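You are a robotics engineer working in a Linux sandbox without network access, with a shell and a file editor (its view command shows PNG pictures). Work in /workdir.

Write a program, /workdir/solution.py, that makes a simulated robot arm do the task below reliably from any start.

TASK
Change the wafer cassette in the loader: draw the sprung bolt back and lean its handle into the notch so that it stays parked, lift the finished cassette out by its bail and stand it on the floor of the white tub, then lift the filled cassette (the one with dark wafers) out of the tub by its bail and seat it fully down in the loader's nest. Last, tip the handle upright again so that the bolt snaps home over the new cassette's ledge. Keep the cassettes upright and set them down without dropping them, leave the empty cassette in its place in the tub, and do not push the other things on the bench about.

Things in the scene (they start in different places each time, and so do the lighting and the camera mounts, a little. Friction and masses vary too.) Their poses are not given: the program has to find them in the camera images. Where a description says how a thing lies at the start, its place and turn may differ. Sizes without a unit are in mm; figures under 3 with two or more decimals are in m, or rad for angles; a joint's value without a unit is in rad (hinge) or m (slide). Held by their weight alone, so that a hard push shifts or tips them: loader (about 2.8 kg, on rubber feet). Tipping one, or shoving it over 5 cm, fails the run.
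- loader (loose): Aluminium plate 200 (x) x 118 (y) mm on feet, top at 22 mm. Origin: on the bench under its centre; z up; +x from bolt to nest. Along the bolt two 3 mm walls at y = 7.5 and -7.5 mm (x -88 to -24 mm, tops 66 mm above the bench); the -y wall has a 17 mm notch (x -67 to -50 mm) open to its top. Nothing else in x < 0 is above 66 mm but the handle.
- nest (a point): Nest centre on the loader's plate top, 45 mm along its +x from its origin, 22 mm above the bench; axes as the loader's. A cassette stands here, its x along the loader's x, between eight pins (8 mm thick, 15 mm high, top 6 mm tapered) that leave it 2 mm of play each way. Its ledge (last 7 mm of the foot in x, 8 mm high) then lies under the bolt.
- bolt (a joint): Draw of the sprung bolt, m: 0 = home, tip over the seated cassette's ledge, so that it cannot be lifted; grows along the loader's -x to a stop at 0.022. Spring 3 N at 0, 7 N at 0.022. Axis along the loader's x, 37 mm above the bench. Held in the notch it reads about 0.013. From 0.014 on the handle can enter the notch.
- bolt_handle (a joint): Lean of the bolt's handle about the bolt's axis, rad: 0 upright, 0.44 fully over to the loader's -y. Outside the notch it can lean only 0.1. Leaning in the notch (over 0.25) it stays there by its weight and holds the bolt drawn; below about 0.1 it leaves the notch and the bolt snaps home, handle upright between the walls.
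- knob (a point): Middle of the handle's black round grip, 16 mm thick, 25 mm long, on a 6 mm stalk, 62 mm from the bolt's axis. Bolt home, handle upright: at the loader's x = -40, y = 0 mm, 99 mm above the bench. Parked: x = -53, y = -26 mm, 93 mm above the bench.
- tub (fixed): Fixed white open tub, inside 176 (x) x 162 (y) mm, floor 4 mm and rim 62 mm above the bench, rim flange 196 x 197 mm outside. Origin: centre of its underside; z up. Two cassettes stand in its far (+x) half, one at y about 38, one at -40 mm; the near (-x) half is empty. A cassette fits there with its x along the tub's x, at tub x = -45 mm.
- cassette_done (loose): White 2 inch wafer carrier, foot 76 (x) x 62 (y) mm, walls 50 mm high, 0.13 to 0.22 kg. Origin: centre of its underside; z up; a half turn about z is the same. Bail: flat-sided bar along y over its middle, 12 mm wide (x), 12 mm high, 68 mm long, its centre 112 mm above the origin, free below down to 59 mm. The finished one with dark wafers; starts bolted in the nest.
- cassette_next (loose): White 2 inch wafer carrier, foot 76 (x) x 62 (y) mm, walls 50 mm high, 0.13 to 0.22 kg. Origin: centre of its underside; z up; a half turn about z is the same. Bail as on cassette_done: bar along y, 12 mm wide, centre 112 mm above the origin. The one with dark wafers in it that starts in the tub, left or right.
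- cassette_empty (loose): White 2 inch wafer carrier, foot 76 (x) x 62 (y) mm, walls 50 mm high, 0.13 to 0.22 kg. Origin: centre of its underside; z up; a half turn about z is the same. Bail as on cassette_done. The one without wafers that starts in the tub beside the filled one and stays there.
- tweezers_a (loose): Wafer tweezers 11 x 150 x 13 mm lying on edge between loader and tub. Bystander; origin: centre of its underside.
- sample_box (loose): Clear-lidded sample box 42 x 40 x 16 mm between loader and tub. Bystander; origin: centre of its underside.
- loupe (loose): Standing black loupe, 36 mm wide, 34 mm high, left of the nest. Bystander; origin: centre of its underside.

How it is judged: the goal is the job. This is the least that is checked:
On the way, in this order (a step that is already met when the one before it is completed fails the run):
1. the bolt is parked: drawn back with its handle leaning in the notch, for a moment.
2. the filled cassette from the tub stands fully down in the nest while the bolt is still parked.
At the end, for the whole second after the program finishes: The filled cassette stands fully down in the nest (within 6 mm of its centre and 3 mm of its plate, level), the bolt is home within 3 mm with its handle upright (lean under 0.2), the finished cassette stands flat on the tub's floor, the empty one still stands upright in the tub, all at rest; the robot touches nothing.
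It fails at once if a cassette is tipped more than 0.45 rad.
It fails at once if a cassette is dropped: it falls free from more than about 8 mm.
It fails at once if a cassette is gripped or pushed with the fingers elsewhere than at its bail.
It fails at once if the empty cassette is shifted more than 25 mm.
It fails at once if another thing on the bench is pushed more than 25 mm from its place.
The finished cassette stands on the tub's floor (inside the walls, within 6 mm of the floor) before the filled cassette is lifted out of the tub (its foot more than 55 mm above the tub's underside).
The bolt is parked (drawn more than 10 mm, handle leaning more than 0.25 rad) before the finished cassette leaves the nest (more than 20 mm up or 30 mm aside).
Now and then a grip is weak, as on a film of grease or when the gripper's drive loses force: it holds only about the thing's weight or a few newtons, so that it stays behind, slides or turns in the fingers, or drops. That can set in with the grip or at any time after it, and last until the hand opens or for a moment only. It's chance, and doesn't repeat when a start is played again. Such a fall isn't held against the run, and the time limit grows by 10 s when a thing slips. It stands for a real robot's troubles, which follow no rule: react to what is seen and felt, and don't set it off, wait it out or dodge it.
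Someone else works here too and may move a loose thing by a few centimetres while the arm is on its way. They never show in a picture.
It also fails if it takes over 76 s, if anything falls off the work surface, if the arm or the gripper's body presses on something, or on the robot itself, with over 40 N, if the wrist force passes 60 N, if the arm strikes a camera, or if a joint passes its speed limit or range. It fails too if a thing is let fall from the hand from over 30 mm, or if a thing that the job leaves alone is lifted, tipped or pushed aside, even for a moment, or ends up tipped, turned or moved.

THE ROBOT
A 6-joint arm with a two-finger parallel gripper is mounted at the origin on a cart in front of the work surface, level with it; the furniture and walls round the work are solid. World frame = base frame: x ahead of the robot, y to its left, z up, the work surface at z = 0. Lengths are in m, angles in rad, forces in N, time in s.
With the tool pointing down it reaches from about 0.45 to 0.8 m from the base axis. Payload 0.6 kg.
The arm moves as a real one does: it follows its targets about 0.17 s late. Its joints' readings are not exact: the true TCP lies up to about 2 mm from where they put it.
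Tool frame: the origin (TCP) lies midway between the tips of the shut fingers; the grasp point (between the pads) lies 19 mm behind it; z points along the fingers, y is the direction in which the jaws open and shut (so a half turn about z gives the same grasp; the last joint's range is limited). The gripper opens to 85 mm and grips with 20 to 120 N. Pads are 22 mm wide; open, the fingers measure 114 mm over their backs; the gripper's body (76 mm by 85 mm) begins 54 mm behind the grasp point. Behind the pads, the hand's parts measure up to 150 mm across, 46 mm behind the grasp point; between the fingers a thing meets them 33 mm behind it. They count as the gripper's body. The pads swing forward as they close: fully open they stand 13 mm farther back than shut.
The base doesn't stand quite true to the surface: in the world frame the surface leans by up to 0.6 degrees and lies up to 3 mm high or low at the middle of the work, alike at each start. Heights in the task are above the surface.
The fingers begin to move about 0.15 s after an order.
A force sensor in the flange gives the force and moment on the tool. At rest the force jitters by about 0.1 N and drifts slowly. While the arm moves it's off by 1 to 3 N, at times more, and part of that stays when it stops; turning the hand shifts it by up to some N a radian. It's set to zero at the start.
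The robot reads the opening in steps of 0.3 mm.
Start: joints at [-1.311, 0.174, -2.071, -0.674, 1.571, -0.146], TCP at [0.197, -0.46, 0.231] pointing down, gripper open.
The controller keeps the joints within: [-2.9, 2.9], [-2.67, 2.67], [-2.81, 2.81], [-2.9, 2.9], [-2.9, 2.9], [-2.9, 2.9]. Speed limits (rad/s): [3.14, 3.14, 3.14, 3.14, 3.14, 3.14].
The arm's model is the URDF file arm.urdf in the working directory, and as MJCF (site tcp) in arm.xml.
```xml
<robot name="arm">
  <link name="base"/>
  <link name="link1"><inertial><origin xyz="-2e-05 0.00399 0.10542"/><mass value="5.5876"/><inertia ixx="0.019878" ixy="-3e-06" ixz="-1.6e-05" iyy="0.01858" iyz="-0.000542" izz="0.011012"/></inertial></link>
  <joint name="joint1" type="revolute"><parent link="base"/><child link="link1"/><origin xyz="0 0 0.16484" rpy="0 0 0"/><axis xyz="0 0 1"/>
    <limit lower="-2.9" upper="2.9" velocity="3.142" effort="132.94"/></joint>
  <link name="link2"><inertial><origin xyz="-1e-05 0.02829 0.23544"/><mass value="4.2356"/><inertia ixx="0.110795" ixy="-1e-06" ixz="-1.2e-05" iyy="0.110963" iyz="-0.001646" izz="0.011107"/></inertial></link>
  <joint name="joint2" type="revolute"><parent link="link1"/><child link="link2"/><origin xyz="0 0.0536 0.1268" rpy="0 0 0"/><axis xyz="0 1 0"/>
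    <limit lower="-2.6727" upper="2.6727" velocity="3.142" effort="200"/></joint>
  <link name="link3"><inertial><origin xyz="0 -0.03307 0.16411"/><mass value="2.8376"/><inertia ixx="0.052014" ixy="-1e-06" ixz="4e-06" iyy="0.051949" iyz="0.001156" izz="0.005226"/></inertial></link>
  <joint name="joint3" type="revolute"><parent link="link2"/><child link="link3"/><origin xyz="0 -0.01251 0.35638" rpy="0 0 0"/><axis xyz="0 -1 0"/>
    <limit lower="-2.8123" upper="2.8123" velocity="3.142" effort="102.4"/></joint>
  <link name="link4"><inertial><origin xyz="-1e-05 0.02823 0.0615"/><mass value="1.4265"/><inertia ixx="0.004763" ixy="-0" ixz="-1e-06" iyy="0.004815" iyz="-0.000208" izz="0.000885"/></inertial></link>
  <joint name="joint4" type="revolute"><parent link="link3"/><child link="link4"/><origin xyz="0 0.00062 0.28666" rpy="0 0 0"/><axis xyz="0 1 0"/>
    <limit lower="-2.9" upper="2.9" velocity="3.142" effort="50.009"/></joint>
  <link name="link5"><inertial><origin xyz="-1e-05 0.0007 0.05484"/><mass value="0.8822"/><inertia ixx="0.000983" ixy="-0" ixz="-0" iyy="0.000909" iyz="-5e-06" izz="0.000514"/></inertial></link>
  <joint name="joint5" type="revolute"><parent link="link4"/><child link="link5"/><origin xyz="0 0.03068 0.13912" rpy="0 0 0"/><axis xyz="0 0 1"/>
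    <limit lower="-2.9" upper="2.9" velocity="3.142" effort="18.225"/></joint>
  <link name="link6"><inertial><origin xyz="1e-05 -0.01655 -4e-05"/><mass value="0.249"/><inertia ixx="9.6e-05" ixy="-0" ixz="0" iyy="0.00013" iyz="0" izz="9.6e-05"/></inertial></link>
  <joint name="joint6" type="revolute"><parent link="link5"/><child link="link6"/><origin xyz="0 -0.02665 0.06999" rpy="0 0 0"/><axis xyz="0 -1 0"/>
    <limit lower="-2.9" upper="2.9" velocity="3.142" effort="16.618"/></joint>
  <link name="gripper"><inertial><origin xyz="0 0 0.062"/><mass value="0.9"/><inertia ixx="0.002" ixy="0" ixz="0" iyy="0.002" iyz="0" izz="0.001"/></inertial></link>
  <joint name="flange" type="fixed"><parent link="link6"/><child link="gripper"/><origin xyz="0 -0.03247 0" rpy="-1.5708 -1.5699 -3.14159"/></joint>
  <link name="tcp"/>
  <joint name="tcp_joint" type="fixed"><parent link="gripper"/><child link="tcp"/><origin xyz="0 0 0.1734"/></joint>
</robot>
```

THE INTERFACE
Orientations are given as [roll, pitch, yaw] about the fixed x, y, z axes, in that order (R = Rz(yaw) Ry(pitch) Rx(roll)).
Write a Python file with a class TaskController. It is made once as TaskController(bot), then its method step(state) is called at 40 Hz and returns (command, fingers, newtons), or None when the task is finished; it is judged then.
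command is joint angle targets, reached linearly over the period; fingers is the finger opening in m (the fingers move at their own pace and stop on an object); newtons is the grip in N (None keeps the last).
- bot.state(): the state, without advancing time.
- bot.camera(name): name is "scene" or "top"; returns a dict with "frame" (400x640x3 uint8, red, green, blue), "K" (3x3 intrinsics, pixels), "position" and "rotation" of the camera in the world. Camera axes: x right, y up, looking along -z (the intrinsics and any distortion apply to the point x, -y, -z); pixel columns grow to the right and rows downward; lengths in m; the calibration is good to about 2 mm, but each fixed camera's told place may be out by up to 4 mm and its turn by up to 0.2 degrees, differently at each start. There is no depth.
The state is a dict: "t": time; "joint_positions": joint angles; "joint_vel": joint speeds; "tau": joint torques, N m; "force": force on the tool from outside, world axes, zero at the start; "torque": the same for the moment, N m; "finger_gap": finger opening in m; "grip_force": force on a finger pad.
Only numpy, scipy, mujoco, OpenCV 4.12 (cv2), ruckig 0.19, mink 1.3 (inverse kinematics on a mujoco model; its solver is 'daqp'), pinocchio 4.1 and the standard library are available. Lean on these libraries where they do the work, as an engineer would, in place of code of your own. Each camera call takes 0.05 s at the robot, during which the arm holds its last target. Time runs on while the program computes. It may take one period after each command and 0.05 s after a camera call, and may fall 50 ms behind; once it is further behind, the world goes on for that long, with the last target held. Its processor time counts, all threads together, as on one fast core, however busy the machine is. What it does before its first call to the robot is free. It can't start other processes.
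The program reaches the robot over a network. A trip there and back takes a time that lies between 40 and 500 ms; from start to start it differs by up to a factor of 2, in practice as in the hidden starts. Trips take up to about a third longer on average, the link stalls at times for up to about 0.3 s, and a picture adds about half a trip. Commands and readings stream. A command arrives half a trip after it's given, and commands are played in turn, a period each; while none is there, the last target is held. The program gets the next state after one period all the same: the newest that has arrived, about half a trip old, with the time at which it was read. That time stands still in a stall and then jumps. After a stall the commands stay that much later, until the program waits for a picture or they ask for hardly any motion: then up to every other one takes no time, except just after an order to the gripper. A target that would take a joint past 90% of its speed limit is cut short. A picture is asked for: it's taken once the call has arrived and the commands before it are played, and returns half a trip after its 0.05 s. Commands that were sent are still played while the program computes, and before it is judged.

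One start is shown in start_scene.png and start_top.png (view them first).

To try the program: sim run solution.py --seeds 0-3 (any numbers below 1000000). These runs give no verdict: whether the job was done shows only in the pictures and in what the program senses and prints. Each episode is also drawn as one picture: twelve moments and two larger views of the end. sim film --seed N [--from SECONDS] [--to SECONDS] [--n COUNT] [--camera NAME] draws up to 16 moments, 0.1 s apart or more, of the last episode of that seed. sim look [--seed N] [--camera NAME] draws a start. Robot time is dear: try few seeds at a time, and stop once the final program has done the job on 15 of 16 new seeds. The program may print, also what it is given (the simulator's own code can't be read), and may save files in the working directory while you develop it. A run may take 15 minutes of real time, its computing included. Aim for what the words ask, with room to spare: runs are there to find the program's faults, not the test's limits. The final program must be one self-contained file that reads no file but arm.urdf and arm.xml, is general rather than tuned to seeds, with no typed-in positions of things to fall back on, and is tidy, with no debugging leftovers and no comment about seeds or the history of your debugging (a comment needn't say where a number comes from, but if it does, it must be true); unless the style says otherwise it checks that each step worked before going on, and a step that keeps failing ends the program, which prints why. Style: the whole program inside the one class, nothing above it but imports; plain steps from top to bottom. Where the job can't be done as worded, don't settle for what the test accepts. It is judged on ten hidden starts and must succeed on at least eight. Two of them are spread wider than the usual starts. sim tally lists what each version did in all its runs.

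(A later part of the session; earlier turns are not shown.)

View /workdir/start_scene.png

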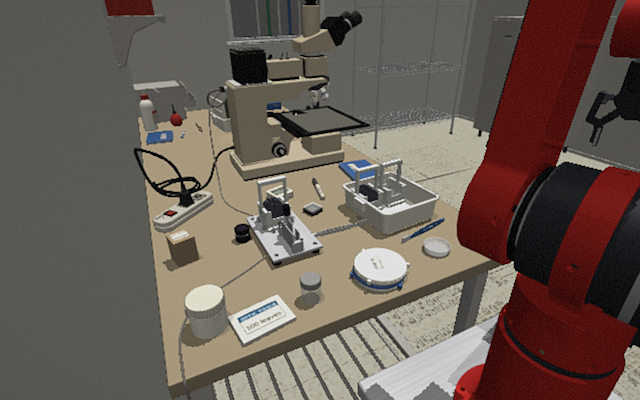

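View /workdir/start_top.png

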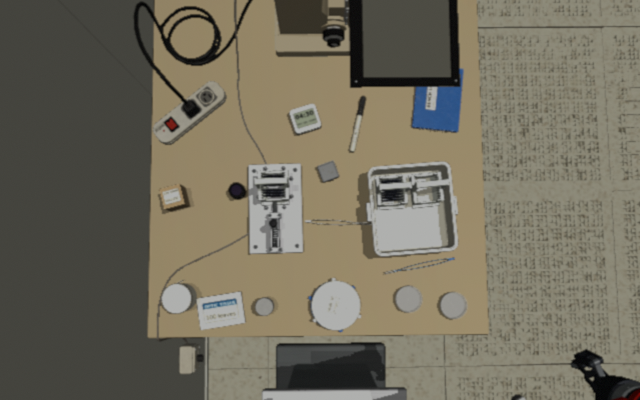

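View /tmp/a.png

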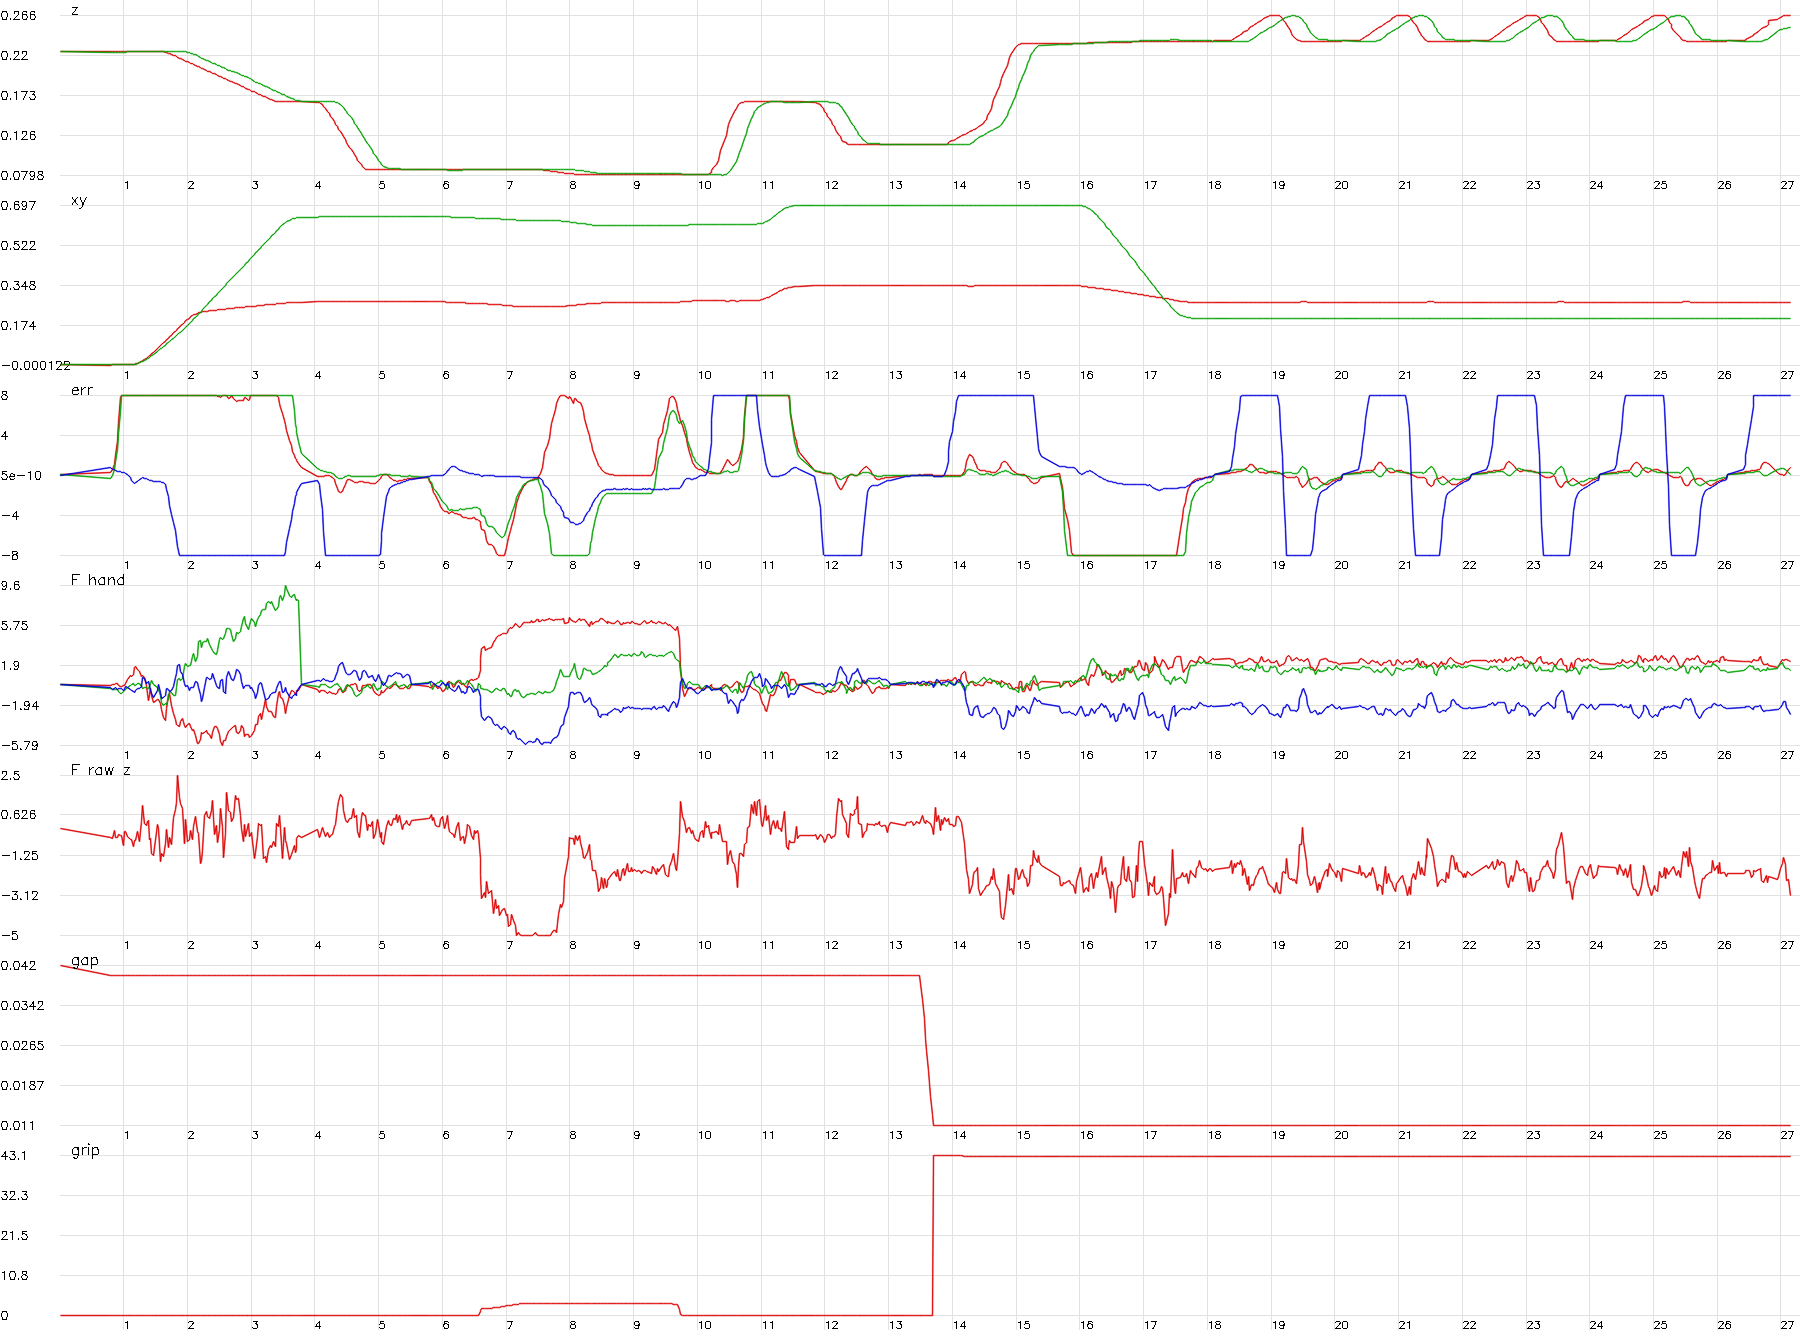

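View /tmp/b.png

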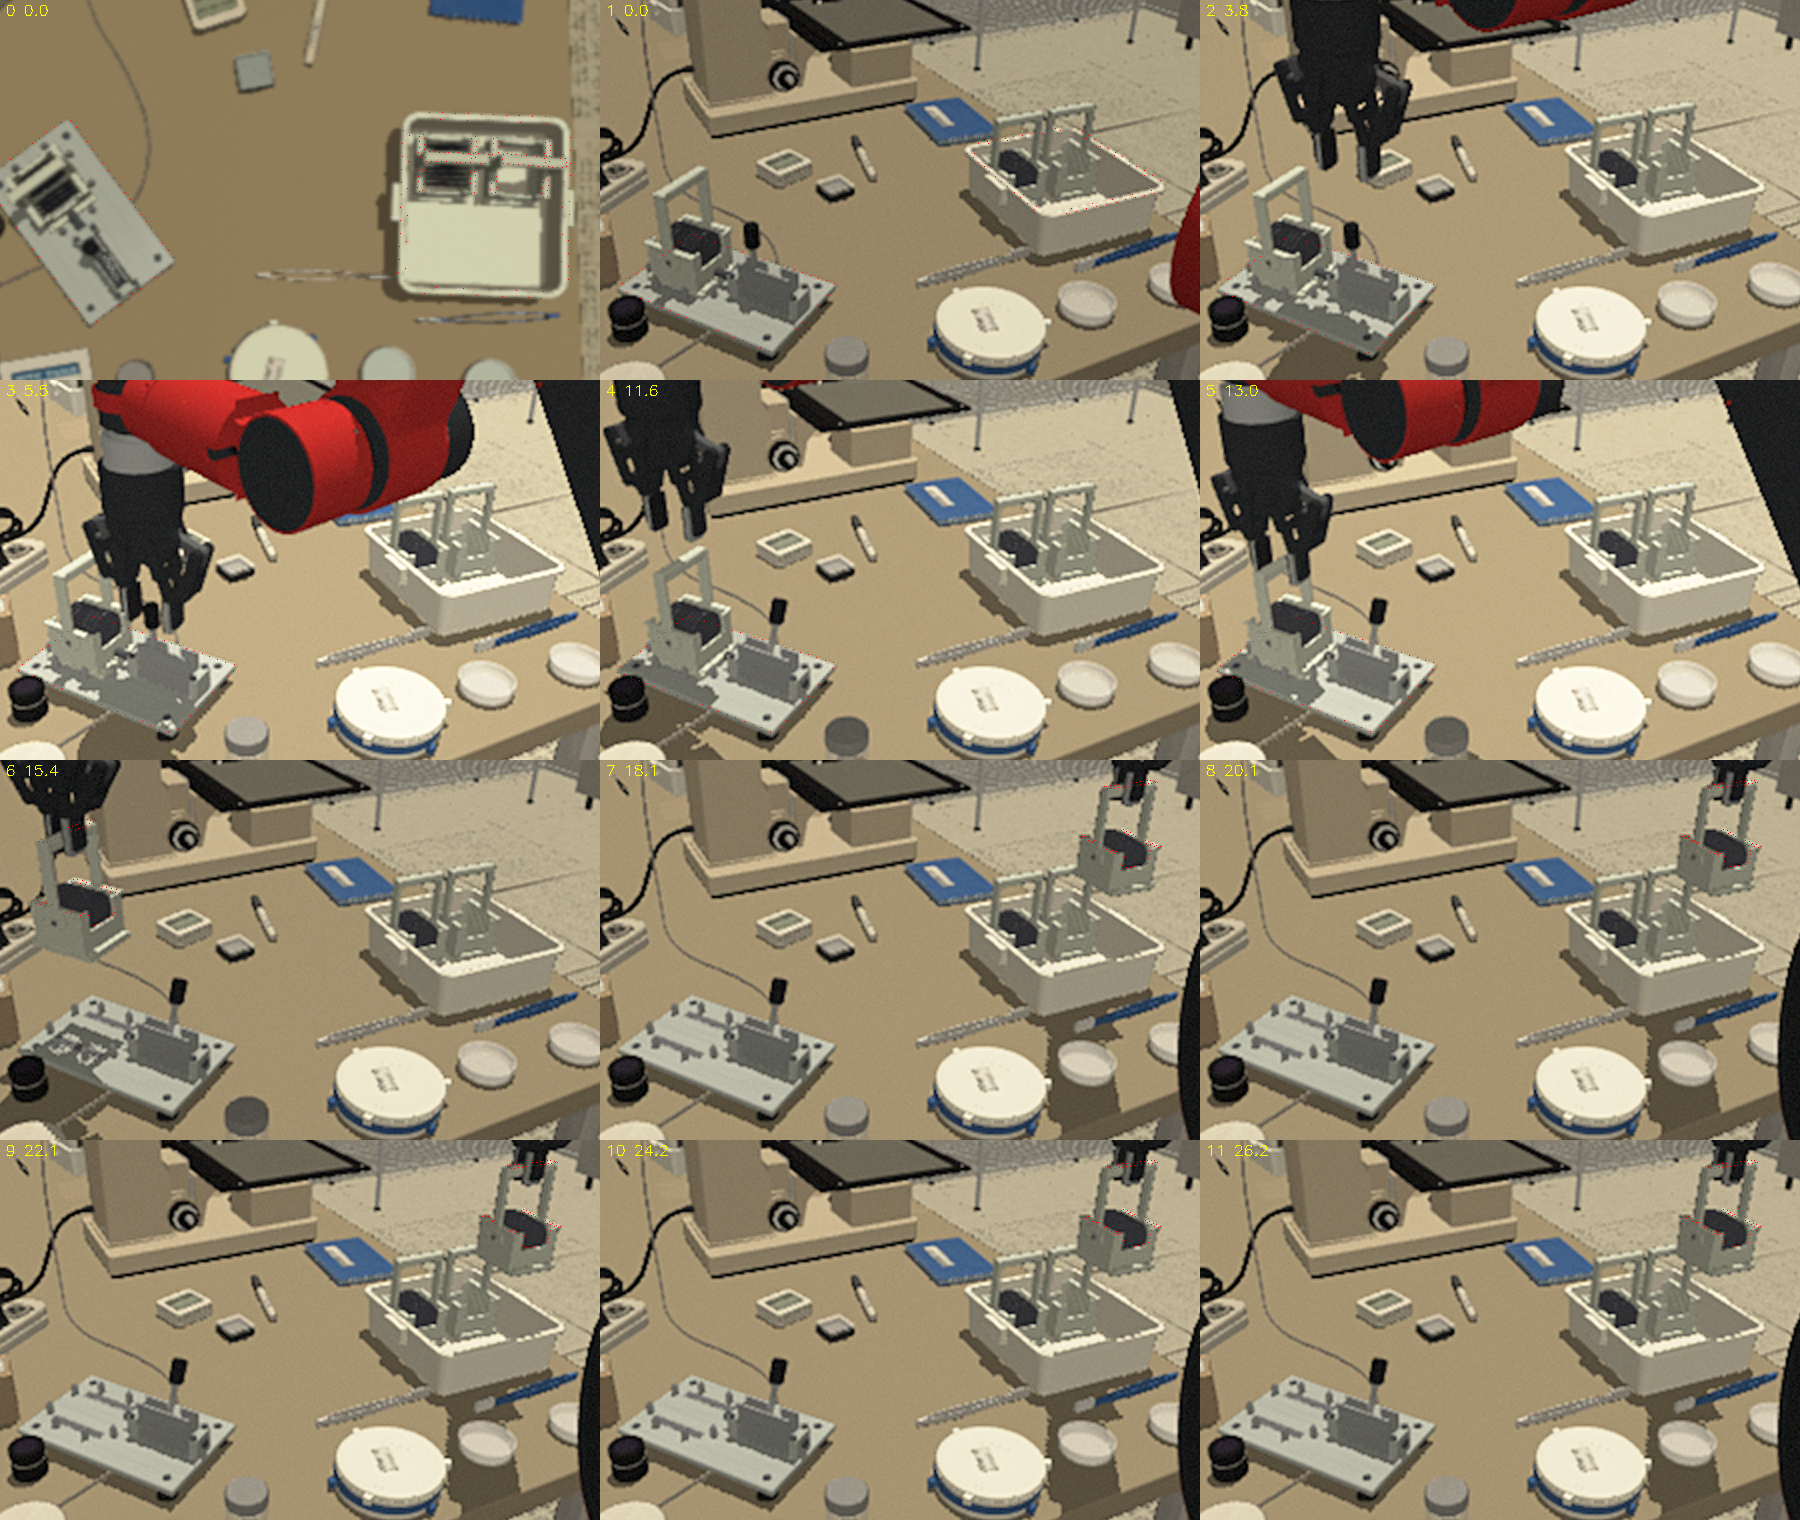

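```bash
cd /workdir; python -c "
import pickle,cv2,numpy as np
log,shots,fits,ev,poses=pickle.load(open('logs/0.pkl','rb'))
fr=[shots[i][1]['frame'] for i in (5,6,7)]+[pickle.load(open('data/p%d.pkl'%i,'rb'))['scene',0]['frame'] for i in (4,14,9)]
r=[]
for f in fr:
    f=f[105:300,180:490].astype(np.float32); c=np.log((f[...,2]+8)/(f[...,0]+8)); print(np.percentile(c,[10,30,50,90]))
    r.append(cv2.resize(((c+.6)*350).clip(0,255).astype(np.uint8),None,fx=3,fy=3,interpolation=cv2.INTER_CUBIC))
cv2.imwrite('/tmp/a.png',np.vstack([np.hstack(r[i:i+2]) for i in (0,2,4)]))
cv2.imwrite('/tmp/b.png',np.hstack([cv2.resize(x[...,::-1],None,fx=10,fy=10,interpolation=cv2.INTER_CUBIC) for x in (fr[1][105:225,185:275],fr[2][105:225,410:500])]))
"
```

View /tmp/a.png

View /tmp/b.png

```text
[-0.37561217 -0.3573789  -0.24561641  0.0259755 ]
[-0.3736245  -0.35417178 -0.24911904 -0.08701135]
[-0.3732042  -0.35750109 -0.29479963 -0.09270943]
[-0.31563815 -0.29522926 -0.2513144  -0.06453852]
[-0.29112437 -0.27698678 -0.2312035  -0.02817089]
[-0.40546507 -0.38807338 -0.33764246 -0.13996604]
```

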